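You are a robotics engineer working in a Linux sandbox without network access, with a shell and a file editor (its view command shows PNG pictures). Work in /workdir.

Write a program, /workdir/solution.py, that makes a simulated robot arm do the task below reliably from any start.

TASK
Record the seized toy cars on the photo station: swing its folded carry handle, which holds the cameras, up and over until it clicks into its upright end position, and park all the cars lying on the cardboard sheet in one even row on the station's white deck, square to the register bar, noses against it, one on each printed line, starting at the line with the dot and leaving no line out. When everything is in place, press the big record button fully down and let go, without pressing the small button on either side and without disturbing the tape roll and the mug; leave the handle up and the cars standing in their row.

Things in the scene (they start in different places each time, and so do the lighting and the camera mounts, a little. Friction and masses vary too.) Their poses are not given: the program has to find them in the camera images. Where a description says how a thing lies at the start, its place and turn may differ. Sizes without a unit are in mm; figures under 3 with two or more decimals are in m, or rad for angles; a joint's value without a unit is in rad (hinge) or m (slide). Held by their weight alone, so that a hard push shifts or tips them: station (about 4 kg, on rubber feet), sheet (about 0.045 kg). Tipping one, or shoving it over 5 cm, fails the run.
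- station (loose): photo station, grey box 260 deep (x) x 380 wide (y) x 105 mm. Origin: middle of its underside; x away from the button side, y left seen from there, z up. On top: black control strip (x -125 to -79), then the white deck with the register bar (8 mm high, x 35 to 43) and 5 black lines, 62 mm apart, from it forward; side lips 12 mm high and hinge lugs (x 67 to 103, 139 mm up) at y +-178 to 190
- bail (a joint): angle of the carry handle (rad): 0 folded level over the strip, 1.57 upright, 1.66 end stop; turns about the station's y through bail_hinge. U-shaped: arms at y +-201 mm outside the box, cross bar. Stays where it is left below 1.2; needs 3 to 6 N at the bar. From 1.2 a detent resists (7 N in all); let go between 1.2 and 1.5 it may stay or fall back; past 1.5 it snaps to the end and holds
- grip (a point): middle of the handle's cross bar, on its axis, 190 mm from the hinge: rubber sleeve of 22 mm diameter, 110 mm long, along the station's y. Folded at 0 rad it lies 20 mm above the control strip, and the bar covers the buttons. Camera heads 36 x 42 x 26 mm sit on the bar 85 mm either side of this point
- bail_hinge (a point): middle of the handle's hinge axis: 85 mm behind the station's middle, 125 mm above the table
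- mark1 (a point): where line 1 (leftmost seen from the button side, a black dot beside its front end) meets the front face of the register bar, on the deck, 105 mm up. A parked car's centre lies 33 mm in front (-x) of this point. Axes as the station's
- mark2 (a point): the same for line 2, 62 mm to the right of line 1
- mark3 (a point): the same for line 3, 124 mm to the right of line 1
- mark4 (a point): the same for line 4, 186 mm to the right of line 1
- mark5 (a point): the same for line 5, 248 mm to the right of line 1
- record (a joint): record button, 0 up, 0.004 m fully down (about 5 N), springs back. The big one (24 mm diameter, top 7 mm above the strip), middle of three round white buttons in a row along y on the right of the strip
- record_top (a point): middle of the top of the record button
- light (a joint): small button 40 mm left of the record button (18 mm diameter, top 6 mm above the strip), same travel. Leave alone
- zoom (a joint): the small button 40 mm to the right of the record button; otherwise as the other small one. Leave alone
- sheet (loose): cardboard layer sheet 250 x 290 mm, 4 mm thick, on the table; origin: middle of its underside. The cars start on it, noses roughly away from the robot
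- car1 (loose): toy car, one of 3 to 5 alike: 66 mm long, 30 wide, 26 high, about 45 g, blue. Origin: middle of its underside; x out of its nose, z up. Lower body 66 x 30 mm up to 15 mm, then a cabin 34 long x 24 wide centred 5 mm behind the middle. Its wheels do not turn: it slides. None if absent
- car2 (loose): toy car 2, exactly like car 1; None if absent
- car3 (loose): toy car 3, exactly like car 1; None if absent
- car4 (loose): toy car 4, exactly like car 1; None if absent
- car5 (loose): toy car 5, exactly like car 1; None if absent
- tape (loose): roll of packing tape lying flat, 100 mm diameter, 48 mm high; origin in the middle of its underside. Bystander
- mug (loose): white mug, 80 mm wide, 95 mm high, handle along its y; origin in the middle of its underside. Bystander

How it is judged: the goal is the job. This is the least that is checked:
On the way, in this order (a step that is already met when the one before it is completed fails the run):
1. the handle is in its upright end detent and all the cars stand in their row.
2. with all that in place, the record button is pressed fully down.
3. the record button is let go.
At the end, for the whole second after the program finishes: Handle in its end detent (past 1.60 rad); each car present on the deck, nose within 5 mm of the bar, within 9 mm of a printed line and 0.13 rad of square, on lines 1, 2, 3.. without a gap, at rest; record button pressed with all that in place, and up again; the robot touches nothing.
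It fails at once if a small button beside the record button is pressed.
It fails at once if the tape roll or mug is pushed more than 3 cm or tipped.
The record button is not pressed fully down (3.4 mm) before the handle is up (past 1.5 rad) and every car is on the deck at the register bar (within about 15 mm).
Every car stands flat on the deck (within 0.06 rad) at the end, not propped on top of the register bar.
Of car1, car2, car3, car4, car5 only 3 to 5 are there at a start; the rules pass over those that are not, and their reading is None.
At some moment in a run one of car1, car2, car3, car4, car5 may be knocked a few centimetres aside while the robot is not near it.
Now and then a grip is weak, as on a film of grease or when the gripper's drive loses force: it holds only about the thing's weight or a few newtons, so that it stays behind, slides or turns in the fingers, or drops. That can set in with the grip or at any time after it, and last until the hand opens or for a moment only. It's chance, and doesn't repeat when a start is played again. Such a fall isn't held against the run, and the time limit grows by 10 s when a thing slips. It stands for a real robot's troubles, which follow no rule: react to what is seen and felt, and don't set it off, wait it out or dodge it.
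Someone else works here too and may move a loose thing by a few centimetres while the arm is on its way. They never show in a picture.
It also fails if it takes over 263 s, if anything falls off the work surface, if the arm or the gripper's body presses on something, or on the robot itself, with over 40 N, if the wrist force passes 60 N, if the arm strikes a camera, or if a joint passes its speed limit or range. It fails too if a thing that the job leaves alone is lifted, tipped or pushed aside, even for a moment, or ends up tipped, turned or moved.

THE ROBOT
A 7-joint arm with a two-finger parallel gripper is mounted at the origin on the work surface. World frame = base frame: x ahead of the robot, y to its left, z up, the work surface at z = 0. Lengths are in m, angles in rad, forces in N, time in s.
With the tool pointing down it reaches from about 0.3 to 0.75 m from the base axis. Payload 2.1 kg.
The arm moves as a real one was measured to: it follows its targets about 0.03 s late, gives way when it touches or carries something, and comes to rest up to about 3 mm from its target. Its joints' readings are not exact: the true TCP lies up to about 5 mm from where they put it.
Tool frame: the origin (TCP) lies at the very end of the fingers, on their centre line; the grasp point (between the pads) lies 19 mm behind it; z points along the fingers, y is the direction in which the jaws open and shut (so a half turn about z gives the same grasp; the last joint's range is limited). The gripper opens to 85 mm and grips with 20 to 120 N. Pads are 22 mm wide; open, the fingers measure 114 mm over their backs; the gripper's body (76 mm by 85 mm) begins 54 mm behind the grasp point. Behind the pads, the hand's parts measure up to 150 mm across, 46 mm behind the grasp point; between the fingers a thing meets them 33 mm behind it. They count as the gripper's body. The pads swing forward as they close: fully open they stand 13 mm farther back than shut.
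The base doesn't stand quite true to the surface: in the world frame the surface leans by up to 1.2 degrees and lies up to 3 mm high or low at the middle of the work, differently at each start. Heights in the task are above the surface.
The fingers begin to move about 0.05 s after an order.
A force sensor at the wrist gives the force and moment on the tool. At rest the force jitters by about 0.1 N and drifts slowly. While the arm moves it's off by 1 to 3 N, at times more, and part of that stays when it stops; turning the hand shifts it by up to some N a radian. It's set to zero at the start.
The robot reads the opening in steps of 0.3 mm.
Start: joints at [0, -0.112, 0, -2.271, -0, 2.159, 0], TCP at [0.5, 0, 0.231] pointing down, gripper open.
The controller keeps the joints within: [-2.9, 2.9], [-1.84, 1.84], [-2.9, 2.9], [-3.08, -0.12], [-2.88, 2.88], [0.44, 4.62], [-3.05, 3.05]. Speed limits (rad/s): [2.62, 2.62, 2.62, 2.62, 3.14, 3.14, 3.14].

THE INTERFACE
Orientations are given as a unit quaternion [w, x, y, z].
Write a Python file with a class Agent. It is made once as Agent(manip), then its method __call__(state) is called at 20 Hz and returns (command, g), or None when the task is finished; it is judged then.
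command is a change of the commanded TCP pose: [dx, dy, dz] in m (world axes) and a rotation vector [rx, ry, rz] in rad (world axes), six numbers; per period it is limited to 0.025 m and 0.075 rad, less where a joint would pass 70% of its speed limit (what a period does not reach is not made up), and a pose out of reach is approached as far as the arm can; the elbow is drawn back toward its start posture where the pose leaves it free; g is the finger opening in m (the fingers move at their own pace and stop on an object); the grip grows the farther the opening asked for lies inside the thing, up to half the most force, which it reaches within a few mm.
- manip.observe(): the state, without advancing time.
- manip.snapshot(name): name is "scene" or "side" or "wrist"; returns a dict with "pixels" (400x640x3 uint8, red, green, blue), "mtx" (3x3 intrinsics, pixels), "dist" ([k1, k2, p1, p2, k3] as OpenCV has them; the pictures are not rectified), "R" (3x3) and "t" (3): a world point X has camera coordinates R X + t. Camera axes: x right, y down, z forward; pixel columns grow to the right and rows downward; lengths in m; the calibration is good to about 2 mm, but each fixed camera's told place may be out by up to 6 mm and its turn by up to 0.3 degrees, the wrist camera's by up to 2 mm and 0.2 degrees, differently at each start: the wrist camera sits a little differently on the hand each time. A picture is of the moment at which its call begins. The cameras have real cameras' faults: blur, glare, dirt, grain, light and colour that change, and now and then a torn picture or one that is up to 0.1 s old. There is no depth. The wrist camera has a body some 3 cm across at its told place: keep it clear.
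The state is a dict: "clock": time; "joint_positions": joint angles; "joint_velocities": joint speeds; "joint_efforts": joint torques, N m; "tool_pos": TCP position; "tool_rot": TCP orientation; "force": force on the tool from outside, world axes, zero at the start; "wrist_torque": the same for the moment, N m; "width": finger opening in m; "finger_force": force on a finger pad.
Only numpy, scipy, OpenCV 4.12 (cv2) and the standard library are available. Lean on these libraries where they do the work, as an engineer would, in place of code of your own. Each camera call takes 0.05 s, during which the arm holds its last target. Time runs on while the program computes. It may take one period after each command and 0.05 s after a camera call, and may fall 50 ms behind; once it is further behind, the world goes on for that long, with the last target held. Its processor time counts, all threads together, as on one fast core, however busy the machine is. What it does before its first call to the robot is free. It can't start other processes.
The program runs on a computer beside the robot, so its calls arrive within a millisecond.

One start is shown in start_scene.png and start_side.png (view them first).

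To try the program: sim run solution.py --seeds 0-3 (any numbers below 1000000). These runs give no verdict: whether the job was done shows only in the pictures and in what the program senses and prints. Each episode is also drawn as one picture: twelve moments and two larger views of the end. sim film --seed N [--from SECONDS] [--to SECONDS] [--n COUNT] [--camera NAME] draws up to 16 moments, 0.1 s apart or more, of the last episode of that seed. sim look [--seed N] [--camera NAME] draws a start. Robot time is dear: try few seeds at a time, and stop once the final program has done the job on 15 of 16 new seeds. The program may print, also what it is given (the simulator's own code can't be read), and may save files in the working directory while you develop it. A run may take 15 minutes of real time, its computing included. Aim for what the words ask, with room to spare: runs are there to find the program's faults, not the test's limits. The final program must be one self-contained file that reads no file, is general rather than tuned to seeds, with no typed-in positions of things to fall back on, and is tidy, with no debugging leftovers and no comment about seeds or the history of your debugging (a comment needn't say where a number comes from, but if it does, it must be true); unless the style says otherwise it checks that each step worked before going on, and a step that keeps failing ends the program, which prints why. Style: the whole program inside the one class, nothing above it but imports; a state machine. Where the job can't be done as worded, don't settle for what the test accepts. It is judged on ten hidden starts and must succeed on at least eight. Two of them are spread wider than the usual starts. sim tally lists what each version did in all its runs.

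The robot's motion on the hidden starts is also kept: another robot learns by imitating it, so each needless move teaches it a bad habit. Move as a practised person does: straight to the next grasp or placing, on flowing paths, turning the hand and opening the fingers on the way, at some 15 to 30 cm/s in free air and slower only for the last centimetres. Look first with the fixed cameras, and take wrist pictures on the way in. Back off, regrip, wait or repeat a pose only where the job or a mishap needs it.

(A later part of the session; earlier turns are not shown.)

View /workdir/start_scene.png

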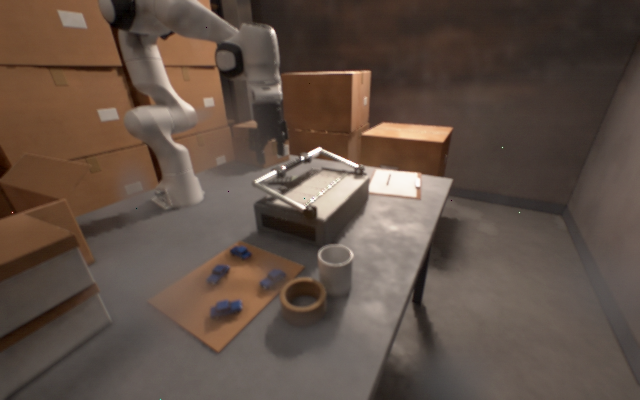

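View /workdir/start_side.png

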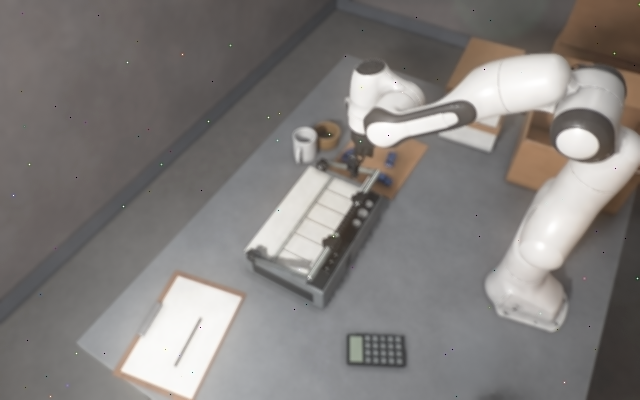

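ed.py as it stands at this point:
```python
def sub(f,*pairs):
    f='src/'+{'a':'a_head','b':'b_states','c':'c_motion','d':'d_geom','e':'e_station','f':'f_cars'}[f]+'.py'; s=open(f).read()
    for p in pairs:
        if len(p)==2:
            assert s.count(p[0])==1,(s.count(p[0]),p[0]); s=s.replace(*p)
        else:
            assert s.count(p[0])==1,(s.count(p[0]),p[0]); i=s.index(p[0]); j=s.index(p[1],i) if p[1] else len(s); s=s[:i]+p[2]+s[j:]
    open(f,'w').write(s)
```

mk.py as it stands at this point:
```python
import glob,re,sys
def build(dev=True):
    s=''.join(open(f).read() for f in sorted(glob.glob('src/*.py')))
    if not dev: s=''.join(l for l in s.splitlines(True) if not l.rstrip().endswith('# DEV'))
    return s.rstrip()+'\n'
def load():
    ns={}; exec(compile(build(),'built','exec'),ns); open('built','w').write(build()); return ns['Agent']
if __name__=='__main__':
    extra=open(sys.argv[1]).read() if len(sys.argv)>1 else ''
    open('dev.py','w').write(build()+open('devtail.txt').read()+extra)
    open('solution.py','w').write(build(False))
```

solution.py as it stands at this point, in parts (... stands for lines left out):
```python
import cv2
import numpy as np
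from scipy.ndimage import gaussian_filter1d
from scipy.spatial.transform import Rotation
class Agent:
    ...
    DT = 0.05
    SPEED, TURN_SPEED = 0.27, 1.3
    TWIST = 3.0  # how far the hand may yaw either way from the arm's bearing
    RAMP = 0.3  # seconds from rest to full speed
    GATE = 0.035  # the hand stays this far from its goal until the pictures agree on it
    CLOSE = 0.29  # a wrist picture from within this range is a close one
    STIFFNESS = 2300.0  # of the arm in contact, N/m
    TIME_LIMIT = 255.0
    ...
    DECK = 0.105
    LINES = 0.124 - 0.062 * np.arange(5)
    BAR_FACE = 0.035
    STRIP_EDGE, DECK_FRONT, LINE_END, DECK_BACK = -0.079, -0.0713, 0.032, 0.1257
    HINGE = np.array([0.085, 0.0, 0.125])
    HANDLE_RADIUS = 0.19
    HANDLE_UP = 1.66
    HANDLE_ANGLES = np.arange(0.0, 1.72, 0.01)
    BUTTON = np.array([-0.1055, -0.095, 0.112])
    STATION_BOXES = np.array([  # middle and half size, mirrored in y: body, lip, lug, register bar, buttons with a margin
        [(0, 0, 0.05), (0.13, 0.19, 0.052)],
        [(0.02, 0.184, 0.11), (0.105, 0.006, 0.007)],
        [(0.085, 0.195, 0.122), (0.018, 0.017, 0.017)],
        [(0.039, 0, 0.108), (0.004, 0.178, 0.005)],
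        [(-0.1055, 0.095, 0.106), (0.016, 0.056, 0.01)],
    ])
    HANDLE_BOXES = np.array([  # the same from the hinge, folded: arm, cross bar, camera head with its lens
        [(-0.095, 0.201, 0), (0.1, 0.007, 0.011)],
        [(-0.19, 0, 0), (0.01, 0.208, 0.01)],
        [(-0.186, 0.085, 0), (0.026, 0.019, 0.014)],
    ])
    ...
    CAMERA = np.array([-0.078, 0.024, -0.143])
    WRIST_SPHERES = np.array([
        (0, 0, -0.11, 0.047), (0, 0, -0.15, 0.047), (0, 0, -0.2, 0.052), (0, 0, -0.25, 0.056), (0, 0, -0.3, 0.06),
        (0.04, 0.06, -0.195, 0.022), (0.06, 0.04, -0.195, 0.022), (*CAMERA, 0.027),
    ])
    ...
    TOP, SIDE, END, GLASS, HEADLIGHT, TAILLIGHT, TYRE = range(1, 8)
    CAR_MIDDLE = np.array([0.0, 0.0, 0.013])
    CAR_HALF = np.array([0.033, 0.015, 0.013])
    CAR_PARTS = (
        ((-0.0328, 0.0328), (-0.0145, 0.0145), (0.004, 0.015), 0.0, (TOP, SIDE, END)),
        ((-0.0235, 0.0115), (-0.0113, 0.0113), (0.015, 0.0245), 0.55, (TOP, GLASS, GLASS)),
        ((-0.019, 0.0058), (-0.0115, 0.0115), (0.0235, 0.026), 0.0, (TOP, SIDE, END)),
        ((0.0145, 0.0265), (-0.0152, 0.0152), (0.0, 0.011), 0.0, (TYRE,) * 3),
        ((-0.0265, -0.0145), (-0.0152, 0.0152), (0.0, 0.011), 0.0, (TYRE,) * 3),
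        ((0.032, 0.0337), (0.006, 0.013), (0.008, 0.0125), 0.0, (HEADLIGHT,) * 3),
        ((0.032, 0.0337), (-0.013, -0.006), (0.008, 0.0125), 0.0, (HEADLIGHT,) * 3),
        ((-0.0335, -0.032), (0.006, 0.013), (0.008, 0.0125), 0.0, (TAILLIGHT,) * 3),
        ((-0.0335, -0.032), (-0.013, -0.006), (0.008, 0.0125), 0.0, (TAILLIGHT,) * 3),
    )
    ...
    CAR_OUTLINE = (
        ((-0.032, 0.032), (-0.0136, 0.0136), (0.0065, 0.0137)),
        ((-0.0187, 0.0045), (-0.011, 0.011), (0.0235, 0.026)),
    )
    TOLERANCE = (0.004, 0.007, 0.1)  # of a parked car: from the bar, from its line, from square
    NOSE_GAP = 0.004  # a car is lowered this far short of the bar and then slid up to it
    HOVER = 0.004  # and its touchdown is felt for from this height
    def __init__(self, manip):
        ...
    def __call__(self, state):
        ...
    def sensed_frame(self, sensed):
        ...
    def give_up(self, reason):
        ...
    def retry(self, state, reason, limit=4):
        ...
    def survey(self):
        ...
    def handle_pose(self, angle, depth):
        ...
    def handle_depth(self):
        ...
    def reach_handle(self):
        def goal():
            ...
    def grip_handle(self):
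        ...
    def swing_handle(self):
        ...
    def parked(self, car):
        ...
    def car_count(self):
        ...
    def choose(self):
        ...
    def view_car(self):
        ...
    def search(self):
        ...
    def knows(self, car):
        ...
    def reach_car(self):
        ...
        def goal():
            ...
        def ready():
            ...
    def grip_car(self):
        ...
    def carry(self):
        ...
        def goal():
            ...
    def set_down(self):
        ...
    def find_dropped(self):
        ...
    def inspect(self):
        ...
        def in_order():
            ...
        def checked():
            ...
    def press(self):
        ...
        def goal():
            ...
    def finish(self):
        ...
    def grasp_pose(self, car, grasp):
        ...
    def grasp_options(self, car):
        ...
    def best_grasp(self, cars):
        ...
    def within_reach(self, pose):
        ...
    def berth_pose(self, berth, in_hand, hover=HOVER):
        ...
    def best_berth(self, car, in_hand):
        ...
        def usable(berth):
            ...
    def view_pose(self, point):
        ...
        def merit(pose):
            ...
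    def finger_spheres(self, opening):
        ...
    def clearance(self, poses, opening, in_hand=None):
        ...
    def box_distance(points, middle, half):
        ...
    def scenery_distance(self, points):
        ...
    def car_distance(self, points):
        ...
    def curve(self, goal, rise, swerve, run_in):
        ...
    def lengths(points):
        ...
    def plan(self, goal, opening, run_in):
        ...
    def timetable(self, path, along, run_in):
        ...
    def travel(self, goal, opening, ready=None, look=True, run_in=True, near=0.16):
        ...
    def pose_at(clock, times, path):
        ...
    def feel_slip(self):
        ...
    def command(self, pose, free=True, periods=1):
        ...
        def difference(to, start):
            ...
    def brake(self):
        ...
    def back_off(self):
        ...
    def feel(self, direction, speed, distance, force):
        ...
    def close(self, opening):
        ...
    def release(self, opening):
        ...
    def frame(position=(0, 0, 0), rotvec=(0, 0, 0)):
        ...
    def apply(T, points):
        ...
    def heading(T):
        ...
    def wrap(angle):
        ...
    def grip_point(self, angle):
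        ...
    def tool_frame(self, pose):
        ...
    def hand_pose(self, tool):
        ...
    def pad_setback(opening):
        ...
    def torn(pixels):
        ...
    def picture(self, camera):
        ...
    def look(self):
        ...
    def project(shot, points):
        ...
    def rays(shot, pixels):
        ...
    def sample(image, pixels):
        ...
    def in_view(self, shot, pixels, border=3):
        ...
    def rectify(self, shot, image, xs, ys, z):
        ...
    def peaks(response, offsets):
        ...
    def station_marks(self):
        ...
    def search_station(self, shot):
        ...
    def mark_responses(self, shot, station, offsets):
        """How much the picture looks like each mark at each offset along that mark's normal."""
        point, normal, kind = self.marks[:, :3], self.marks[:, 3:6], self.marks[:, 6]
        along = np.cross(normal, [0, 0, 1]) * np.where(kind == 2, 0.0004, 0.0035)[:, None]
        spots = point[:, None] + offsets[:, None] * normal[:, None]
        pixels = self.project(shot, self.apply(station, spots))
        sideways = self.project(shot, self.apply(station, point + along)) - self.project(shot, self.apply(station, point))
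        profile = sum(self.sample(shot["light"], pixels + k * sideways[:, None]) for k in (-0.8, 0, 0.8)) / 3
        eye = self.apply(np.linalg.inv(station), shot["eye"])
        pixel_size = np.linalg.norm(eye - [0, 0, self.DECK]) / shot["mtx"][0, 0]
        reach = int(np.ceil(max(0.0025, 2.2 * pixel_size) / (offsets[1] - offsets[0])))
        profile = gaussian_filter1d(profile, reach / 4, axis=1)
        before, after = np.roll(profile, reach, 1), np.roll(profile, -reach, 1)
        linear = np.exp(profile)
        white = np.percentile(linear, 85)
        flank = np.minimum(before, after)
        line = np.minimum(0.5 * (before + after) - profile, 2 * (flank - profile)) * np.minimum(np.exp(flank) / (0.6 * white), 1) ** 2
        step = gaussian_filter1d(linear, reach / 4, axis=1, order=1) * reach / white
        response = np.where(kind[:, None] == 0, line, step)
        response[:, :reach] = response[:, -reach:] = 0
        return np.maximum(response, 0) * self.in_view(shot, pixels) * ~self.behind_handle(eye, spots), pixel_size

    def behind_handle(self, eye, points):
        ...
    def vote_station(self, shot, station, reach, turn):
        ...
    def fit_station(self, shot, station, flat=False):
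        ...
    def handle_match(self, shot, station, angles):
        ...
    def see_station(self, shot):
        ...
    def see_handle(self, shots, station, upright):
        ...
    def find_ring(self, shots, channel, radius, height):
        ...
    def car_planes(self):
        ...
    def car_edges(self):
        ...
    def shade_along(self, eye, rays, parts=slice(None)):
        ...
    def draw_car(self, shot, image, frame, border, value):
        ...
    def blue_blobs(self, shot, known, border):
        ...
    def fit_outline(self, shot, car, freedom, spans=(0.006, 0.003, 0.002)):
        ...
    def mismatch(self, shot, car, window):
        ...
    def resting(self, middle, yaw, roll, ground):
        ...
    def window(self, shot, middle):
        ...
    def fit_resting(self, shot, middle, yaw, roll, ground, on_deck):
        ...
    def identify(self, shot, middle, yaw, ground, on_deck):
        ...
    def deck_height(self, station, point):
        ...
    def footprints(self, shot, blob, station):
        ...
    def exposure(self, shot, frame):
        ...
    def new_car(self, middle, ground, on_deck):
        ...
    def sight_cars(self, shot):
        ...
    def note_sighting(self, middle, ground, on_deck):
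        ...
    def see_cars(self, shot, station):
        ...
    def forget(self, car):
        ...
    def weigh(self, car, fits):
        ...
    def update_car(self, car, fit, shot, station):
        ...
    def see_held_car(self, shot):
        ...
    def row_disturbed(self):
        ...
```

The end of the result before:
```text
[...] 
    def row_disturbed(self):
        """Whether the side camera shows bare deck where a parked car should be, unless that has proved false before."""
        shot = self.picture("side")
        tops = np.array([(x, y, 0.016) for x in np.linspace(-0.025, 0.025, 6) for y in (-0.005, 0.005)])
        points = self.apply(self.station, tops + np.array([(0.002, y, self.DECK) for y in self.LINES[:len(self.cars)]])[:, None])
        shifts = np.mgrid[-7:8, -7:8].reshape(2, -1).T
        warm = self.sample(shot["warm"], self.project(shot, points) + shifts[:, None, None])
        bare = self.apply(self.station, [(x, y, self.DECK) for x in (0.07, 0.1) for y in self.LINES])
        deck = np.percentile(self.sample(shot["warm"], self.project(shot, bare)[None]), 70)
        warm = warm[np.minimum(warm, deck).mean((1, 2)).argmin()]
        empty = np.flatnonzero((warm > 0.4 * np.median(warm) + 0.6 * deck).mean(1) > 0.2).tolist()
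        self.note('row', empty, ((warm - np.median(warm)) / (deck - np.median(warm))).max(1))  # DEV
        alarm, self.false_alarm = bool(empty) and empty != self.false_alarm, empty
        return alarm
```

```bash
cd /workdir && sed -n 1,110p runs/12.txt | cut -c1-260; cat viz.py
```

```text
1 0.00 handle seen at 0.070 1.938
1 0.00 station [0.556 0.264 0.   ] 0.014 (([ 0.776 -0.217] 0.050 0.095) ([ 0.776 -0.355] 0.052 0.048)) ([ 0.517 -0.212  0.017] [ 0.597 -0.257  0.017] [ 0.617 -0.374  0.017] [ 0.508 -0.375  0.02 ])
1 0.00 -> reach_handle
1 0.00 plan (0 0) slack 2.118 len 0.373 rooms [96.  15.2] goal [ 0.452  0.262  0.114  0.    -0.002 -1.556]
2 1.08 look ([566.2 264.    1.7] 0.025 False 0.070) (( [ 518.1 -211.9   17. ] -0.731 0 0.967 1.496 S None) ( [ 599.6 -256.6   17. ] 1.361 0 0.955 1.280 S None) ( [ 620.9 -374.9   17. ] -2.240 0 0.778 1.378 S None)) 4
2 1.38 look ([556.9 287.7  -3.9] 0.045 False 0.070) (( [ 520.8 -212.    17. ] -0.739 0 1.000 1.496 S None) ( [ 520.2 -373.7   17. ] -1.158 0 1.000 1.417 - None)) 4
2 1.93 look ([554.7 287.1   2. ] 0.010 False 0.070) () 4
2 2.13 look ([549.8 286.7   1. ] 0.012 False 0.080) () 4
2 2.33 look ([555.3 285.7  -0.5] 0.011 False 0.070) () 4
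2 2.53 look ([556.7 286.4   0.7] 0.011 True 0.080) () 4
2 3.38 look ([546.7 286.   -0.1] 0.012 False 0.080) () 4
2 3.38 look ([546.7 286.   -0.1] 0.012 True 0.080) () 4
1 3.38 plan (0 0) slack 7.038 len 0.010 rooms [ 5.4 15.3] goal [ 0.442  0.285  0.116  0.    -0.004 -1.559]
1 3.63 -> grip_handle
1 3.98 -> swing_handle
2 3.98 swing 0.086 [-6.8 -0.5  1.1] tan 0.553 give [-0.251 -0.02   0.021] 20.945 22.699
2 4.03 swing 0.098 [-6.  -0.6 -0.4] tan -0.994 give [-0.419 -0.04   0.037] 20.945 22.680
2 4.08 swing 0.116 [-5.7 -0.3 -3.5] tan -4.123 give [-0.531 -0.048  0.05 ] 20.945 22.621
2 4.13 swing 0.140 [-5.4 -0.3 -4.9] tan -5.576 give [-0.585 -0.052  0.058] 20.945 22.609
2 4.18 swing 0.170 [-4.9  0.3 -6.9] tan -7.620 give [-0.585 -0.052  0.058] 20.945 22.567
2 4.23 swing 0.206 [-5.5  0.2 -6.7] tan -7.640 give [-0.586 -0.052  0.058] 20.945 22.550
2 4.28 swing 0.248 [-5.9 -0.2 -5.6] tan -6.888 give [-0.618 -0.054  0.066] 20.945 22.486
2 4.33 swing 0.296 [-7.3 -2.  -6.7] tan -8.535 give [-0.727 -0.1    0.099] 20.945 22.319
2 4.38 swing 0.346 [-8.  -1.5 -4.6] tan -7.075 give [-0.893 -0.146  0.159] 20.945 22.236
2 4.43 swing 0.396 [-8.1 -1.1 -3.3] tan -6.132 give [-1.072 -0.183  0.234] 20.945 22.080
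2 4.48 swing 0.446 [-8.1 -0.5 -3. ] tan -6.157 give [-1.231 -0.2    0.31 ] 20.945 22.002
2 4.53 swing 0.496 [-9.8 -0.2 -2.7] tan -6.993 give [-1.487 -0.212  0.447] 20.945 21.837
2 4.58 swing 0.546 [-9.3 -1.1 -1.2] tan -5.894 give [-1.737 -0.257  0.599] 20.945 21.634
2 4.63 swing 0.596 [-12.8  -1.3  -0.5] tan -7.557 give [-2.194 -0.333  0.909] 20.945 21.648
2 4.68 swing 0.646 [-12.2  -2.3   0.8] tan -6.724 give [-2.634 -0.46   1.24 ] 20.945 21.539
2 4.73 swing 0.696 [-12.9  -1.9   0.3] tan -7.987 give [-3.044 -0.564  1.583] 20.945 21.388
2 4.78 swing 0.746 [-13.2  -2.7   1.4] tan -7.969 give [-3.473 -0.719  1.98 ] 20.945 21.148
2 4.83 swing 0.796 [-14.2  -0.2   1.2] tan -9.332 give [-3.885 -0.736  2.399] 20.945 21.045
2 4.88 swing 0.846 [-14.4  -0.2   4.3] tan -7.985 give [-4.4 -0.8  3. ] 20.945 21.010
2 4.93 swing 0.896 [-15.4  -1.6   5.4] tan -8.625 give [-4.9 -0.9  3.6] 20.945 20.860
2 4.98 swing 0.946 [-15.9  -2.    7.4] tan -8.586 give [-5.5 -1.   4.4] 20.945 20.694
2 5.03 swing 0.996 [-15.6  -2.    7.6] tan -8.920 give [-6.  -1.1  5.2] 20.945 20.492
2 5.08 swing 1.046 [-15.2  -3.5  10.6] tan -7.857 give [-6.6 -1.4  6.2] 20.945 20.333
2 5.13 swing 1.096 [-8.   0.4  4.4] tan -5.048 give [-6.7 -1.4  6.5] 20.945 19.942
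2 5.18 swing 1.146 [-9.4 -1.2  6.1] tan -6.067 give [-6.9 -1.4  6.9] 20.945 19.982
2 5.23 swing 1.196 [-8.  -2.2  3.8] tan -6.057 give [-7.  -1.5  7.1] 20.945 19.948
2 5.28 swing 1.246 [-8.1 -0.7  2.3] tan -6.951 give [-7.  -1.5  7.2] 20.945 20.435
2 5.33 swing 1.296 [-12.5  -0.3  10.5] tan -9.216 give [-7.3 -1.5  8. ] 20.945 21.576
2 5.38 swing 1.346 [-9.1  1.2  3.6] tan -8.032 give [-7.3 -1.5  8.1] 20.945 21.112
2 5.43 swing 1.396 [-11.6   1.1   7.1] tan -10.213 give [-7.4 -1.4  8.6] 20.945 21.636
2 5.48 swing 1.446 [-9.7  1.5  0.7] tan -9.570 give [-7.4 -1.4  8.6] 20.945 21.165
2 5.53 swing 1.494 [-8.   1.8  0.7] tan -7.935 give [-7.4 -1.4  8.6] 20.945 21.236
2 5.58 swing 1.536 [-3.951  1.726  0.175] tan -3.943 give [-7.4 -1.4  8.6] 20.945 21.453
2 5.63 swing 1.571 [-3.288  1.677  2.392] tan -3.290 give [-7.4 -1.4  8.6] 20.945 21.880
2 5.68 swing 1.601 [-2.616  2.271  1.774] tan -2.668 give [-7.4 -1.4  8.6] 20.945 21.890
2 5.73 swing 1.623 [-3.4  1.8  4.7] tan -3.610 give [-7.4 -1.4  8.6] 20.945 22.472
2 5.78 swing 1.630 [-3.068  0.88   2.539] tan -3.212 give [-7.4 -1.4  8.6] 20.945 22.509
1 5.98 handle seen at 1.620 1.399
1 5.98 -> choose
1 5.98 -> reach_car
1 5.98 plan (0 0) slack 2.000 len 0.755 rooms [-4.5 12.4] goal [ 0.52  -0.211  0.008 -0.067 -0.074 -0.739]
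2 6.43 look ([547.9 286.7  -1.4] 0.021 True 1.660) () 4
2 8.18 look None ((T [ 515.9 -215.    17. ] -0.718 0 0.977 1.496 S None) ( [ 513.7 -377.1   17. ] -1.154 0 1.000 1.417 S None)) 4
2 8.58 look None ((T [ 515.2 -215.3   17. ] -0.722 0 1.000 1.496 S None) ( [ 596.3 -260.4   17. ] 1.357 0 1.000 1.280 S None) ( [ 513.2 -380.5   17. ] -1.172 0 1.000 1.417 S None)) 4
2 8.78 look None ((T [ 514.5 -215.3   17.3] -0.725 0 1.000 1.496 S None) ( [ 596.2 -260.4   17. ] 1.351 0 1.000 1.280 S None)) 4
2 8.98 look None ((T [ 514.6 -215.6   16.9] -0.724 0 0.907 1.496 S None)) 4
1 9.58 -> grip_car
1 9.83 grip 27.730 60.181 [ 0.296 -0.729  0.314] q7 0.256 err [ 0.806  0.136  1.488 -0.119 -1.912  1.619] ground 3.872
1 9.83 -> carry
1 9.83 plan (0 0) slack 2.000 len 0.781 rooms [5.3 4.3] goal [ 0.543  0.41   0.113  0.008 -0.104  0.02 ]
2 10.18 look None (( [ 511.5 -376.5   14.8] -1.161 0 1.000 1.417 - None)) 3
2 11.93 look ([547.4 287.4   1.3] 0.014 True 1.660) () 3
2 12.33 look ([547.7 288.6   1.1] 0.017 True 1.660) () 3
2 12.53 look ([548.2 289.3   0.7] 0.017 True 1.660) () 3
2 12.73 look ([548.3 288.4   0.5] 0.018 True 1.660) () 3
1 13.38 -> set_down
1 14.58 touch True [-1.1 -0.7  7.8] car z [ -1.  123.1 100.4]
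2 14.63 slide [-0.388  0.624  1.864] [ -0.4 123.6 100.7]
2 14.68 slide [-1.518  0.307  1.705] [ -0.  123.4 100.7]
2 14.73 slide [-1.684  0.786  1.742] [  0.7 123.2 100.7]
2 14.78 slide [-1.38   0.282  0.973] [  1.9 123.2 100.8]
2 14.83 slide [-1.916 -0.075  0.305] [  2.1 123.3 101.3]
2 14.88 slide [-5.4  0.1  2.1] [  2.3 123.3 101.2]
1 15.03 -> choose
1 15.03 -> reach_car
1 15.03 plan (0.020 0) slack 9.616 len 0.883 rooms [ 3.  12.4] goal [ 0.596 -0.261  0.008  0.098 -0.022  1.351]
2 15.38 deck 0 -0.324 1.358 -0.003 range 0.198 share 0.977
2 15.38 look ([547.6 288.5  -0. ] 0.020 True 1.660) () 4
2 17.58 look None ((T [ 596.6 -260.3   17.7] 1.397 0 0.972 1.280 S None)) 4
2 17.98 look None ((T [ 594.7 -262.1   18.3] 1.387 0 0.935 1.280 S None)) 4
2 18.18 look None ((T [ 593.9 -260.7   16. ] 1.382 0 1.000 1.280 S None) ( [ 614.2 -377.2   16.6] -2.271 0 1.000 1.378 - None)) 4
2 18.38 look None ((T [ 593.2 -259.9   15.7] 1.383 0 1.000 1.280 S None)) 4
1 19.03 -> grip_car
1 19.28 grip 28.025 61.933 [-0.921 -0.232  0.465] q7 -1.964 err [ 0.607 -0.272  1.576  1.309 -0.379  2.044] ground 2.702
1 19.28 -> carry
1 19.28 plan (0 0) slack 2.000 len 0.786 rooms [4.4 4.4] goal [ 0.543  0.35   0.114  0.006 -0.103  0.02 ]
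2 19.63 look None () 3
2 21.43 look ([548.1 287.6  -0.9] 0.013 True 1.660) () 3
2 21.83 deck 0 -1.461 2.302 0.025 range 0.287 share 0.964
2 21.83 look ([547.6 288.1   0.2] 0.012 True 1.660) () 3
2 22.03 deck 0 -2.505 0.968 0.009 range 0.259 share 1.000
2 22.03 look ([547.8 288.5   0.3] 0.006 True 1.660) () 3
2 22.23 look ([547.4 288.   -0.5] 0.015 True 1.660) () 3
1 22.88 -> set_down
1 23.08 touch True [-1.3 -0.3  5.1] car z [ -1.6  61.3 106.7]
2 23.13 slide [-0.649  0.032  3.347] [ -1.   61.4 106.9]
2 23.18 slide [-0.506  0.204  2.718] [ -0.5  61.3 107. ]
2 23.23 slide [-0.156  0.511  1.608] [  0.5  61.1 107.1]
2 23.28 slide [-3.04  -0.699  3.999] [  0.8  61.1 106.9]
2 23.33 slide [-4.3 -1.   2.6] [  1.   61.1 107.2]
1 23.48 -> choose
1 23.48 -> reach_car
1 23.48 plan (0 0) slack 9.526 len 0.874 rooms [ 2.6 10.5] goal [ 0.511 -0.376  0.005 -0.092 -0.04  -1.161]
2 23.83 deck 0 -0.784 1.023 -0.000 range 0.220 share 1.000
2 23.83 deck 1 -0.525 0.096 0.012 range 0.203 share 0.977
from lib import *
import dev,sys
np.set_printoptions(precision=2,suppress=True,linewidth=220)
class M:
    def observe(s): return s.c['st']
    def snapshot(s,n): return {k:s.c[k] for k in('pixels','mtx','dist','R','t')}
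def load(k):
    log,pics=pickle.load(open(f'runs/{k}.pkl','rb'))
    for p in pics: p['pixels']=cv2.imdecode(p['pixels'],1)
    return log,pics
a=dev.Agent(M())
def shot(c):
    a.manip.c=c; a.sensed=c['st']; s=a.picture(c['name']); a.pics=[]; return s
def draw(c,car,size=200):
    m=a.project(c,a.apply(car,a.CAR_MIDDLE)); h=.046*360/((car[:3,3]-c['eye'])@c['R'][2])
    st=np.linspace(-h,h,size); px=np.stack(np.meshgrid(st,st),-1)+m
    im=cv2.remap(c['pixels'],px.astype(np.float32),None,cv2.INTER_CUBIC)
    sh=a.shade_along(a.apply(np.linalg.inv(car),c['eye']),a.rays(c,px.reshape(-1,2))@car[:3,:3]).reshape(size,size)
    e=(sh!=np.roll(sh,1,0))|(sh!=np.roll(sh,1,1)); im[e]=(im[e]*.5+np.array([0,255,0])*.5); return im
def mont(T,n,f='pics/z.png'):
    while len(T)%n: T.append(T[0]*0)
    cv2.imwrite(f,np.vstack([np.hstack(T[i:i+n]) for i in range(0,len(T),n)])[...,::-1])
def overlay(c):
    s=shot(c); im=c['pixels'].copy(); cars=[(x['frame'],(0,255,0) if x['seen']==c['time'] else (255,0,0)) for x in c.get('cars',[])]
    if c.get('held'): cars.append((c['tool']@c['held']['in_hand'],(255,255,0)))
    for F,col in cars:
        for q in a.project(s,a.apply(F,a.edges[0])):
            if abs(q).max()<2000: cv2.circle(im,(int(q[0]+.5),int(q[1]+.5)),0,col)
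        q=a.project(s,a.apply(F,[.036,0,.01]))
        if abs(q).max()<2000: cv2.circle(im,(int(q[0]),int(q[1])),2,col,-1)
    if c.get('station') is not None:
        for q in a.project(s,a.apply(c['station'],a.marks[:,:3])): cv2.circle(im,(int(q[0]+.5),int(q[1]+.5)),1,(255,0,255))
    cv2.putText(im,f"{c['time']:.2f} {c['state']}",(5,20),0,.6,(255,0,0),2); return im
if __name__=='__main__':
    log,pics=load(sys.argv[1]); ts=list(map(float,sys.argv[2:]))
    if len(ts)==2: P=[c for c in pics if ts[0]<=c['time']<=ts[1]]; P=[P[i] for i in sorted(set(np.linspace(0,len(P)-1,9).round().astype(int)))]
    else: P=[min(pics,key=lambda c:abs(c['time']-t)) for t in ts]
    mont([overlay(c) for c in P],3)
```

```bash
cd /workdir && for k in 2 3 4 5 6 7 8 9 10 11 12; do echo "run $k: $(grep -m1 'handle seen' runs/$k.txt) | $(grep -m1 ' swing 0' runs/$k.txt | cut -c1-50) | $(grep ' swing 0.9' runs/$k.txt | head -1| cut -c8-90) | $(grep ' swing 1' runs/$k.txt | tail -1 | cut -c40-90)"; done; python3 viz.py 12 1.08 1.38 1.93 2.13 2.33 2.53 3.3 3.38 0
```

View /workdir/pics/z.png

```text
run 2: 1 0.00 handle seen at 0.190 1.803 | 2 2.94 swing 0.176 [0. 0. 0.] tan 0.000 give [0. 0 | swing 0.936 [-9.4 -3.5  9.8] tan -1.729 give [-2.9   -1.002  3.023] 20.945 20.751 | 109 give [-3.8 -1.2  4.9] 20.945 22.464
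run 3: 1 0.00 handle seen at 0.100 1.463 | 2 3.10 swing 0.076 [0. 0. 0.] tan 0.000 give [0. 0 | swing 0.936 [-12.1  -4.4  11.1] tan -3.143 give [-4.3 -1.7  4.1] 20.945 20.889 | 1] tan 3.568 give [-5.9 -2.4  7.6] 20.945 22.916
run 4: 1 0.00 handle seen at 0.200 1.986 |  |  | 
run 5: 1 0.00 handle seen at 0.000 1.827 | 2 2.97 swing 0.036 [0. 0. 0.] tan 0.000 give [0. 0 | swing 0.946 [-12.7  -3.1   7.8] tan -5.740 give [-2.268 -1.38   2.648] 20.945 20.00 | 1] tan 1.453 give [-3.5 -2.3  5.4] 20.945 21.900
run 6: 1 0.00 handle seen at 0.180 0.874 | 2 3.26 swing 0.296 [0. 0. 0.] tan 0.000 give [0. 0 | swing 0.906 [-4.1 -2.8  6.4] tan 0.721 give [-0.591 -0.345  0.665] 20.945 23.238 |  7.321 give [-1.29  -0.602  1.685] 20.945 24.360
run 7: 1 0.00 handle seen at 0.200 1.987 | 2 3.55 swing 0.166 [0. 0. 0.] tan 0.000 give [0. 0 | swing 0.926 [-4.9 -1.9 13.8] tan 4.400 give [-3.058 -0.956  3.091] 20.945 21.010 |  13.661 give [-4.3 -1.1  5.7] 20.945 23.128
run 8: 1 0.00 handle seen at 0.200 1.299 | 2 3.46 swing 0.206 [0. 0. 0.] tan 0.000 give [0. 0 | swing 0.916 [-17.   -1.3  -0.8] tan -14.032 give [-0.828 -0.023  0.931] 20.945 21.0 | tan -14.492 give [-3.9 -0.8  8.3] 20.945 21.433
run 9: 1 0.00 handle seen at 0.140 1.992 | 2 3.38 swing 0.106 [0. 0. 0.] tan 0.000 give [0. 0 | swing 0.916 [-10.9  -3.6   6.6] tan -4.643 give [-1.999 -0.984  1.979] 20.945 21.53 |  5.061 give [-3.074 -1.312  3.987] 20.945 23.465
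run 10: 1 0.00 handle seen at 0.070 1.937 | 2 3.56 swing 0.096 [0. 0. 0.] tan 0.000 give [0. 0 | swing 0.906 [-12.4  -1.9   9. ] tan -4.192 give [-3.394 -1.295  3.388] 20.945 20.64 | tan 3.716 give [-5.4 -1.6  7.1] 20.945 22.633
run 11: 1 0.00 handle seen at 0.200 1.297 | 2 3.52 swing 0.206 [13.   0.  -1.8] tan 0.884 give | swing 0.916 [-14.4  -3.9   4.3] tan -8.854 give [ 3.476 -0.789 -0.049] 20.945 20.77 | tan -0.053 give [ 1.3 -1.6  4.6] 20.945 22.850
run 12: 1 0.00 handle seen at 0.070 1.938 | 2 3.98 swing 0.086 [-6.8 -0.5  1.1] tan 0.553 give | swing 0.946 [-15.9  -2.    7.4] tan -8.586 give [-5.5 -1.   4.4] 20.945 20.694 | 9] tan -3.212 give [-7.4 -1.4  8.6] 20.945 22.509
```

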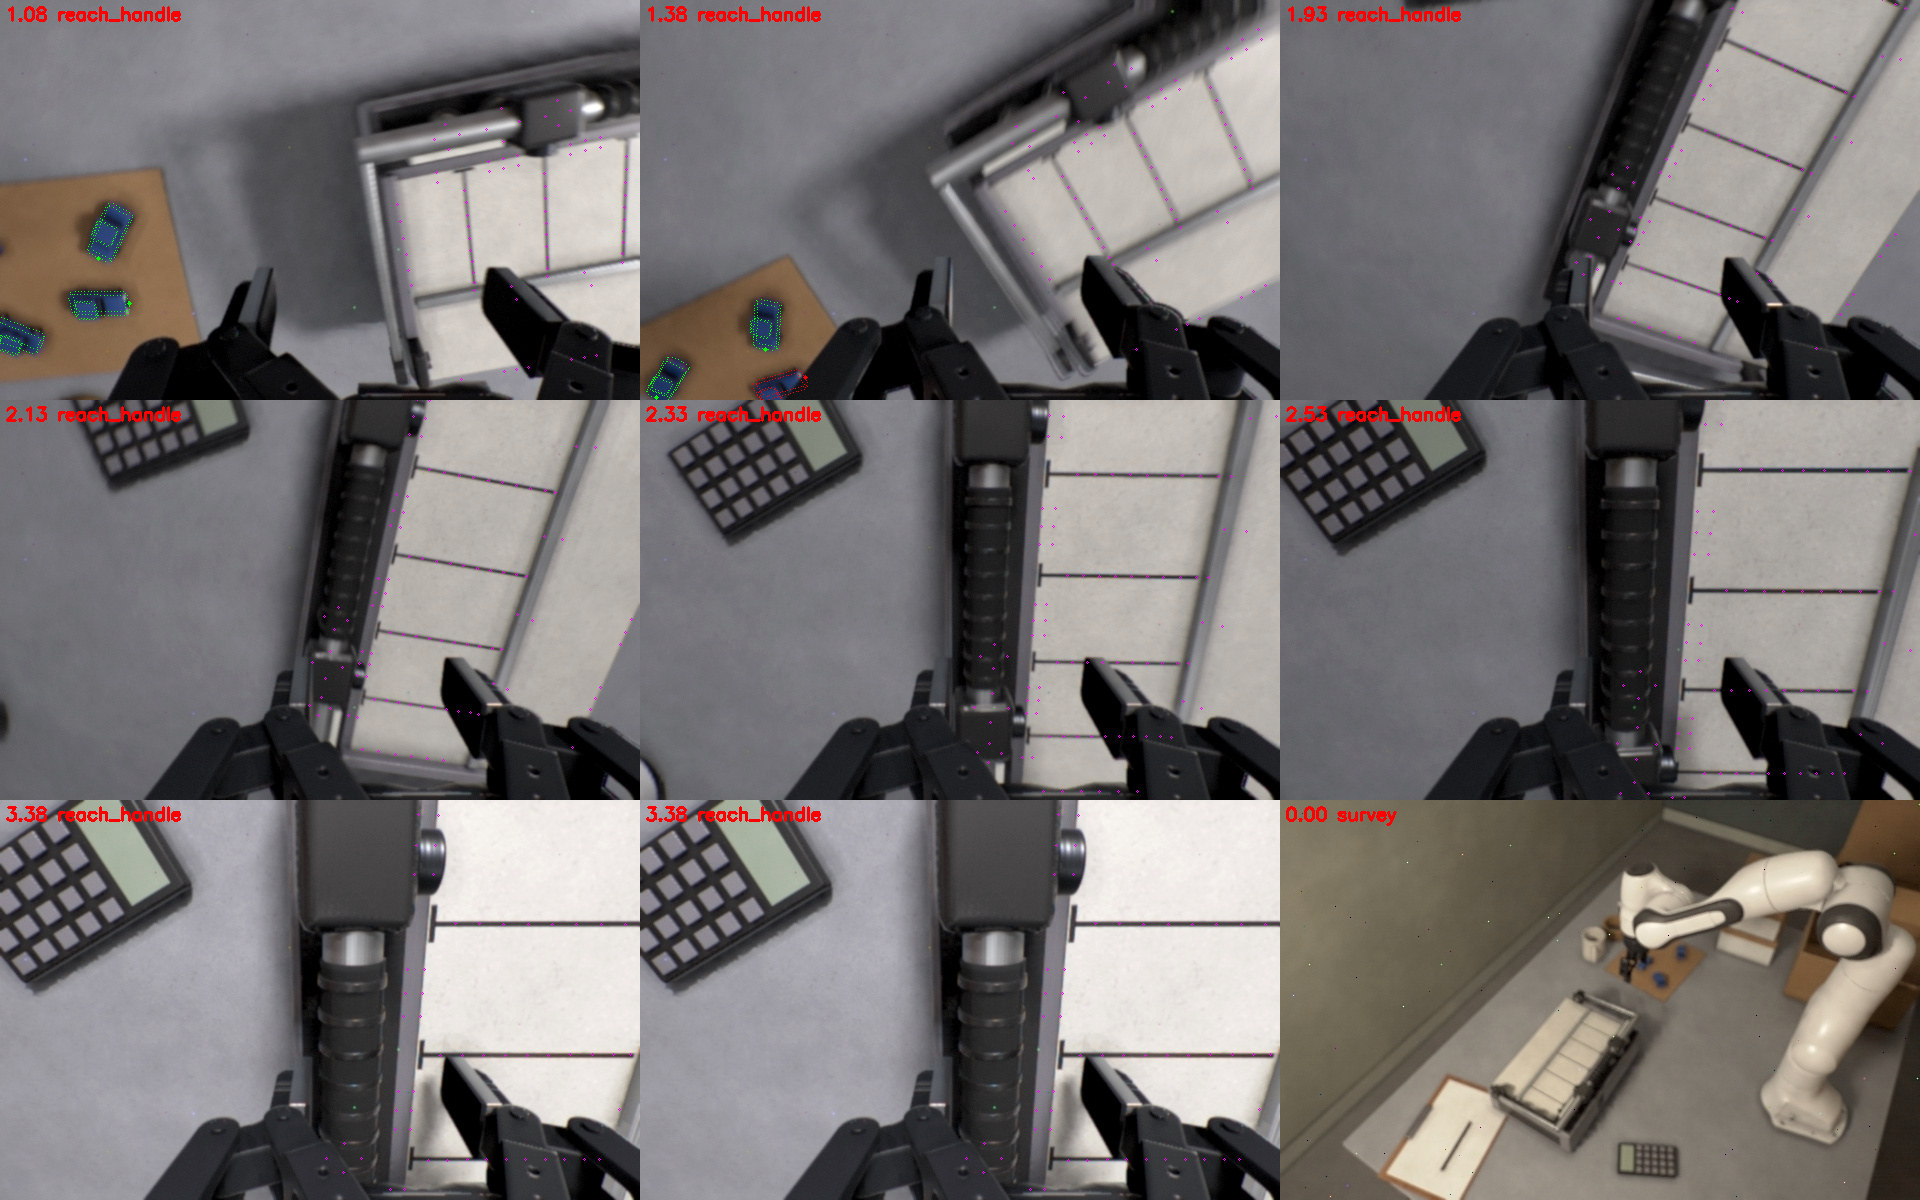

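```bash
cd /workdir && cat t16.py; cat > t18.py <<'E'
from viz import *
log,pics=load(12)
truth=[c for c in pics if c['time']>3.3 and c.get('station') is not None][0]['station']
for t in (1.93,2.13,2.33,2.53):
    c=min(pics,key=lambda c:abs(c['time']-t)); s=shot(c); a.handle=.07
    off=np.arange(-.03,.0301,.001); r,_=a.mark_responses(s,truth,off); m=a.marks
    v=np.tanh(r/.2)*np.where(m[:,0]==a.LINE_END,2,1)[:,None]
    print(t)
    for x in sorted(set(m[m[:,3]!=0,0])):
        k=(m[:,0]==x)&(m[:,3]!=0); p=v[k].sum(0)
        if m[k][0,3]<0:p=p[::-1]
        print(f'{x:.4f}',' '.join(f'{q:3.0f}' for q in p[18:46]*1))
    print('       ',' '.join(f'{q:3.0f}' for q in off[18:46]*1e3))
E
python3 t18.py
```

```text
# station fit robustness: random displaced guesses against the run's final estimate
from viz import *
rng=np.random.default_rng(0)
for k in map(int,sys.argv[1:]):
    log,pics=load(k); W=[c for c in pics if c['name']=='wrist']
    ref=np.median([c['station'] for c in W if c.get('station') is not None and c['time']>5],0) if k!=4 else np.median([c['station'] for c in load(1)[1] if c.get('station') is not None],0)
    ref=a.frame(ref[:3,3],(0,0,a.heading(ref))); a.handle=None; a.station=None; S=a.search_station(shot(pics[0])); a.handle=None; a.see_handle([shot(pics[0]),shot(pics[1])],S,1.55); h=a.handle
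    print(k,'side',(np.linalg.inv(ref)@S)[:2,3]*1e3,h); o=''; tt=[]
    for c in W[1:110]:
        if c['state']=='survey' or not(c['state']=='reach_handle' or c.get('station') is not None): continue
        a.handle=h if c['state']=='reach_handle' or k==4 else 1.66; s=shot(c)
        if c.get('held'): a.draw_car(s,s['hand'],s['tool']@c['held']['in_hand'],.007,1.)
        o+=' ' if c['state']!='reach_handle' else ' H'
        for i in range(3):
            an=rng.uniform(0,6.28); g=ref@a.frame((.04*np.cos(an)*(i>0),.04*np.sin(an)*(i>0),0),(0,0,rng.uniform(-.1,.1)*(i>0)))
            t=time.time(); f,ok=a.fit_station(s,g); f=f if ok else None; tt.append(time.time()-t)
            e=None if f is None else abs(a.apply(np.linalg.inv(ref)@f,[0,0,.105])-[0,0,.105])[:2].max()
            o+='-' if f is None else '.' if e<.0045 else f'<{e*1e3:.0f}>'
    print(o,np.median(tt))
1.93
-0.1175   0   0   0   0   0   0   0   0   0   0   0   0   0   0   0   0   0   0   0   0   0   0   0   0   0   0   0   0
-0.1145   0   0   0   0   0   0   0   0   0   0   0   0   0   0   0   0   0   0   0   0   0   0   0   0   0   0   0   0
-0.0965   0   0   0   0   0   0   0   0   0   0   0   0   0   0   0   0   0   0   0   0   0   0   0   0   0   0   0   0
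-0.0935   0   0   0   0   0   0   0   0   0   0   0   0   0   0   0   0   0   0   0   0   0   0   0   0   0   0   0   0
-0.0790   0   0   0   0   0   0   0   0   0   1   3   4   5   7   6   3   1   0   1   3   8  10  10   9   6   3   1   1
-0.0713   0   1   2   4   5   7   6   4   1   1   0   2   6   9  10   9   7   3   2   1   1   1   0   0   0   0   0   0
0.0320   0   0   0   0   0   0   0   0   0   0   0   0   0   1   1   0   0   0   0   1   3   5   5   4   3   1   0   0
0.0350   0   0   0   0   0   0   0   0   1   1   2   2   2   2   2   2   1   0   0   0   0   0   0   0   0   0   0   0
0.0430   0   0   0   0   1   2   2   1   1   0   0   0   0   1   2   2   2   1   1   1   1   0   0   0   0   0   0   0
0.1257   0   0   0   0   0   0   0   0   0   0   0   0   0   0   1   2   3   4   3   2   1   0   0   0   0   0   0   0
        -12 -11 -10  -9  -8  -7  -6  -5  -4  -3  -2  -1   0   1   2   3   4   5   6   7   8   9  10  11  12  13  14  15
2.13
-0.1175   0   0   0   0   0   0   0   0   0   0   0   0   0   0   0   0   0   0   0   0   0   0   0   0   0   0   0   0
-0.1145   0   0   0   0   0   0   0   0   0   0   0   0   0   0   0   0   0   0   0   0   0   0   0   0   0   0   0   0
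-0.0965   0   0   0   0   0   0   0   0   0   0   0   0   0   0   0   0   0   0   0   0   0   0   0   0   0   0   0   0
-0.0935   0   0   0   0   0   0   0   0   0   0   0   0   0   0   0   0   0   0   0   0   0   0   0   0   0   0   0   0
-0.0790   0   0   0   0   0   0   0   0   1   2   4   5   7   6   4   1   1   1   3   7  10  11  11   8   4   2   1   1
-0.0713   1   2   3   5   7   7   4   2   1   1   2   6  10  11  11   9   5   2   1   1   1   0   1   1   1   1   1   1
0.0320   0   0   0   0   0   0   0   0   0   0   0   0   1   3   3   0   0   0   0   3   4   4   3   2   0   0   0   0
0.0350   0   0   0   0   0   0   0   1   1   2   2   2   2   2   2   0   0   0   0   0   0   0   0   0   0   0   0   0
0.0430   0   0   0   1   2   2   1   0   0   0   0   0   1   2   2   2   2   1   1   1   1   0   0   0   0   0   0   0
0.1257   0   0   0   0   0   0   0   0   0   0   0   0   0   1   2   3   4   4   3   2   1   0   0   0   0   0   0   0
        -12 -11 -10  -9  -8  -7  -6  -5  -4  -3  -2  -1   0   1   2   3   4   5   6   7   8   9  10  11  12  13  14  15
2.33
-0.1175   0   0   0   0   0   0   0   0   0   0   0   0   0   0   0   0   0   0   0   0   0   0   0   0   0   0   0   0
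-0.1145   0   0   0   0   0   0   0   0   0   0   0   0   0   0   0   0   0   0   0   0   0   0   0   0   0   0   0   0
-0.0965   0   0   0   0   0   0   0   0   0   0   0   0   0   0   0   0   0   0   0   0   0   0   0   0   0   0   0   0
-0.0935   0   0   0   0   0   0   0   0   0   0   0   0   0   0   0   0   0   0   0   0   0   0   0   0   0   1   1   0
-0.0790   0   0   0   0   0   0   0   0   1   3   5   8   8   5   2   0   1   2   5   9  11  11   9   4   2   1   1   1
-0.0713   1   2   4   8   8   6   2   1   0   1   4   8  11  11  10   5   2   1   1   1   1   1   1   1   1   1   1   1
0.0320   0   0   0   0   0   0   0   0   0   0   0   2   3   3   1   0   0   0   1   3   5   4   3   2   1   0   0   1
0.0350   0   0   1   1   1   1   1   1   1   2   2   3   2   2   1   0   0   0   0   0   0   0   0   0   0   0   0   0
0.0430   0   1   1   2   2   1   0   0   0   0   1   1   2   2   2   1   1   1   0   0   0   0   0   0   0   0   0   0
0.1257   0   0   0   0   0   0   0   0   0   0   0   0   0   0   0   0   0   0   0   0   0   0   0   0   0   0   0   0
        -12 -11 -10  -9  -8  -7  -6  -5  -4  -3  -2  -1   0   1   2   3   4   5   6   7   8   9  10  11  12  13  14  15
2.53
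-0.1175   0   0   0   0   0   0   0   0   0   0   0   0   0   0   0   0   0   0   0   0   0   0   0   0   0   0   0   0
-0.1145   0   0   0   0   0   0   0   0   0   0   0   0   0   0   0   0   0   0   0   0   0   0   0   0   0   0   0   0
-0.0965   0   0   0   0   0   0   0   0   0   0   0   0   0   0   0   0   0   0   0   0   0   0   0   0   0   0   0   0
-0.0935   0   0   0   0   0   0   0   0   0   0   0   0   0   0   0   0   0   0   0   0   0   0   0   0   0   0   0   0
-0.0790   0   0   0   0   0   0   0   0   1   3   5   5   6   3   0   0   0   1   4   8   9   9   6   2   1   1   1   1
-0.0713   1   2   4   5   7   4   1   0   0   1   3   7   9   9   8   3   1   1   1   1   1   1   1   1   1   1   1   1
0.0320   0   0   0   0   0   0   0   0   0   0   0   0   3   5   4   0   0   0   0   0   2   3   3   3   2   0   0   0
0.0350   0   0   0   0   1   1   0   0   1   1   1   2   2   2   1   0   0   0   0   0   0   0   0   0   0   0   0   0
0.0430   0   0   1   1   1   1   0   0   0   0   0   0   0   1   1   0   0   0   0   0   0   0   0   0   0   0   0   0
0.1257   0   0   0   0   0   0   0   0   0   0   0   0   0   0   0   0   0   0   0   0   0   0   0   0   0   0   0   0
        -12 -11 -10  -9  -8  -7  -6  -5  -4  -3  -2  -1   0   1   2   3   4   5   6   7   8   9  10  11  12  13  14  15
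```

```bash
cd /workdir && python3 t16.py 2 5 6 7 8 9 10 11 12 > /tmp/a.txt; python3 - <<'E'
from ed import sub
sub('e',("* ~self.behind_handle(eye, spots), pixel_size","* ~self.behind_handle(eye, point)[:, None], pixel_size"))
E
python3 mk.py; python3 t16.py 2 5 6 7 8 9 10 11 12 > /tmp/b.txt; paste -d'\n' /tmp/a.txt /tmp/b.txt | uniq
```

```text
2 side [-0.58 -3.35] 0.2
 H... H... H... H... ... <5><5><5> ... ... ... ... ... <5><5><5> ... ... ... ... ... ... ... ... ... ... <6><6><6> ... ... .-. ... ... ... ... ... ... ... ... ... ... ... ... ... ... ... ... ... ... ... ... ... ... ... ... ... 0.04378366470336914
 H... H... H... H... ... <5><5><5> ... ... ... ... ... <5><5><5> ... ... ... ... ... ... ... ... ... ... <6><6><6> ... ... .-. ... ... ... ... ... ... ... ... ... ... ... ... ... ... ... ... ... ... ... ... ... ... ... ... ... 0.037748098373413086
5 side [-7.66 -1.02] 0.0
 H.<7><7> H... H.<5><11> H.<6>. ... ... ... ... ... ... ... ... ... ... ... ... ... ... ... ... ... ... ... ... ... ... ... ... ... ... ... ... ... ... .<60>. ... ... ... ... ... ... ... ... ... ... ... ... ... ... ... ... ... ... ... ... ... 0.03822135925292969
 H..<7> H... H... H... ... ... ... ... ... ... ... ... ... ... ... ... ... ... ... ... ... ... ... ... ... ... ... ... ... ... ... ... ... ... .<60>. ... ... ... ... ... ... ... ... ... ... ... ... ... ... ... ... ... ... ... ... ... 0.0322718620300293
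6 side [ 7.99 -1.78] 0.23
 H<16>.. H... H<16>.<9> H<6><5><5> H<5><7><7> ... ... ... --- ... ... ... ... ... ... ... ... ... ... ... ... ... ... <5><5><5> ... ... ... ... ... ... ... ... ... ... ... .<64>. ... ... ... .<5><5> ... ... ... ... ... ... ... 0.03979897499084473
 H... H... H... H<5><5><5> H<5><5><5> ... ... ... --- ... ... ... ... ... ... ... ... ... ... ... ... ... ... <5><5><5> ... ... ... ... ... ... ... ... ... ... ... .<64>. ... ... ... .<5><5> ... ... ... ... ... ... ... 0.03944969177246094
7 side [-14.42  -0.69] 0.2
 H.-. H... H... H... H... ... ... ... ... ... ... ... ... ... ... ... ... ... --- ... ... ... ... --- ... ... ... ... ... ... .-- .-. ... ... ... ... .<62><7> ... ... ... .<10>. .<11>. ... ... .-. 0.03815865516662598
 H..- H... H... H... H... ... ... ... ... ... ... ... ... ... ... ... ... ... --- ... ... ... ... --- ... ... ... ... ... ... .-- .-. ... ... ... ... .<62><7> ... ... ... .<10>. .<11>. ... ... .-. 0.030566930770874023
8 side [-9.39 11.76] 0.2
 H<11><56><11> H<14><14><14> H<15><15><15> H<14><14><14> H<14><14><14> ... <5><5><5> ... ... ... ... ... ... ... ... ... ... ... ... ... ... ... ... ..<6> ... ... ... 0.04294848442077637
 H<11><56><11> H<14><14><14> H<15><15><15> H<14><14><14> H<14><14><14> ... <5><5><5> ... ... ... ... ... ... ... ... ... ... ... ... ... ... ... ... ..<6> ... ... ... 0.02962803840637207
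9 side [-7.82  1.17] 0.14
 H... H... H... H... ... <5><5><5> ... ... ... ... ... ... ... ... ... ... ... .-. ... ... ... ... ... ... ... ... ... ..<11> ... ... ... ... 0.043499112129211426
 H... H... H... H... ... <5><5><5> ... ... ... ... ... ... ... ... ... ... ... .-. ... ... ... ... ... ... ... ... ... ..<11> ... ... ... ... 0.03686344623565674
10 side [  8.62 -24.12] 0.07
 H<24><24><24> H... H... H... H<60><60><60> H... H.<63><61> ... ... ... ... ... ... ... ... ... ... ... ... ... ... ... ... ... ... ... ... ... ... ... ... ... ... ... ... 0.03992152214050293
 H<24><24><24> H... H... H... H<60><60><60> H... H.<63><61> ... ... ... ... ... ... ... ... ... ... ... ... ... ... ... ... ... ... ... ... ... ... ... ... ... ... ... ... 0.03093433380126953
11 side [-10.07  11.74] 0.2
 H<12><12><56> H<14><14><14> H<15><8><15> H<15><16><15> H<16><16><16> H--- ... ... ... ... ... ... ... ... ... ... ... ... ... ... ... ... ... ... ... ... 0.03535103797912598
 H<12><12><56> H<14><14><14> H<15><15><15> H<16><16><16> H<16><16><16> H--- ... ... ... ... ... ... ... ... ... ... ... ... ... ... ... ... ... ... ... ... 0.03599238395690918
12 side [  8.36 -24.26] 0.07
 H<24><24><24> H<8><8>. H.<63>. H... H... H..<63> H... H.<60>. ... ... ... ... ... ... ... ... ... ... ... ... ... ... ... ... ... ... ... ... ... ... ... .-- 0.038703083992004395
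 H<24><24><24> H.-<9> H.<63>. H... H... H..<63> H... H.<60>. ... ... ... ... ... ... ... ... ... ... ... ... ... ... ... ... ... ... ... ... ... ... ... .-- 0.03654193878173828
```

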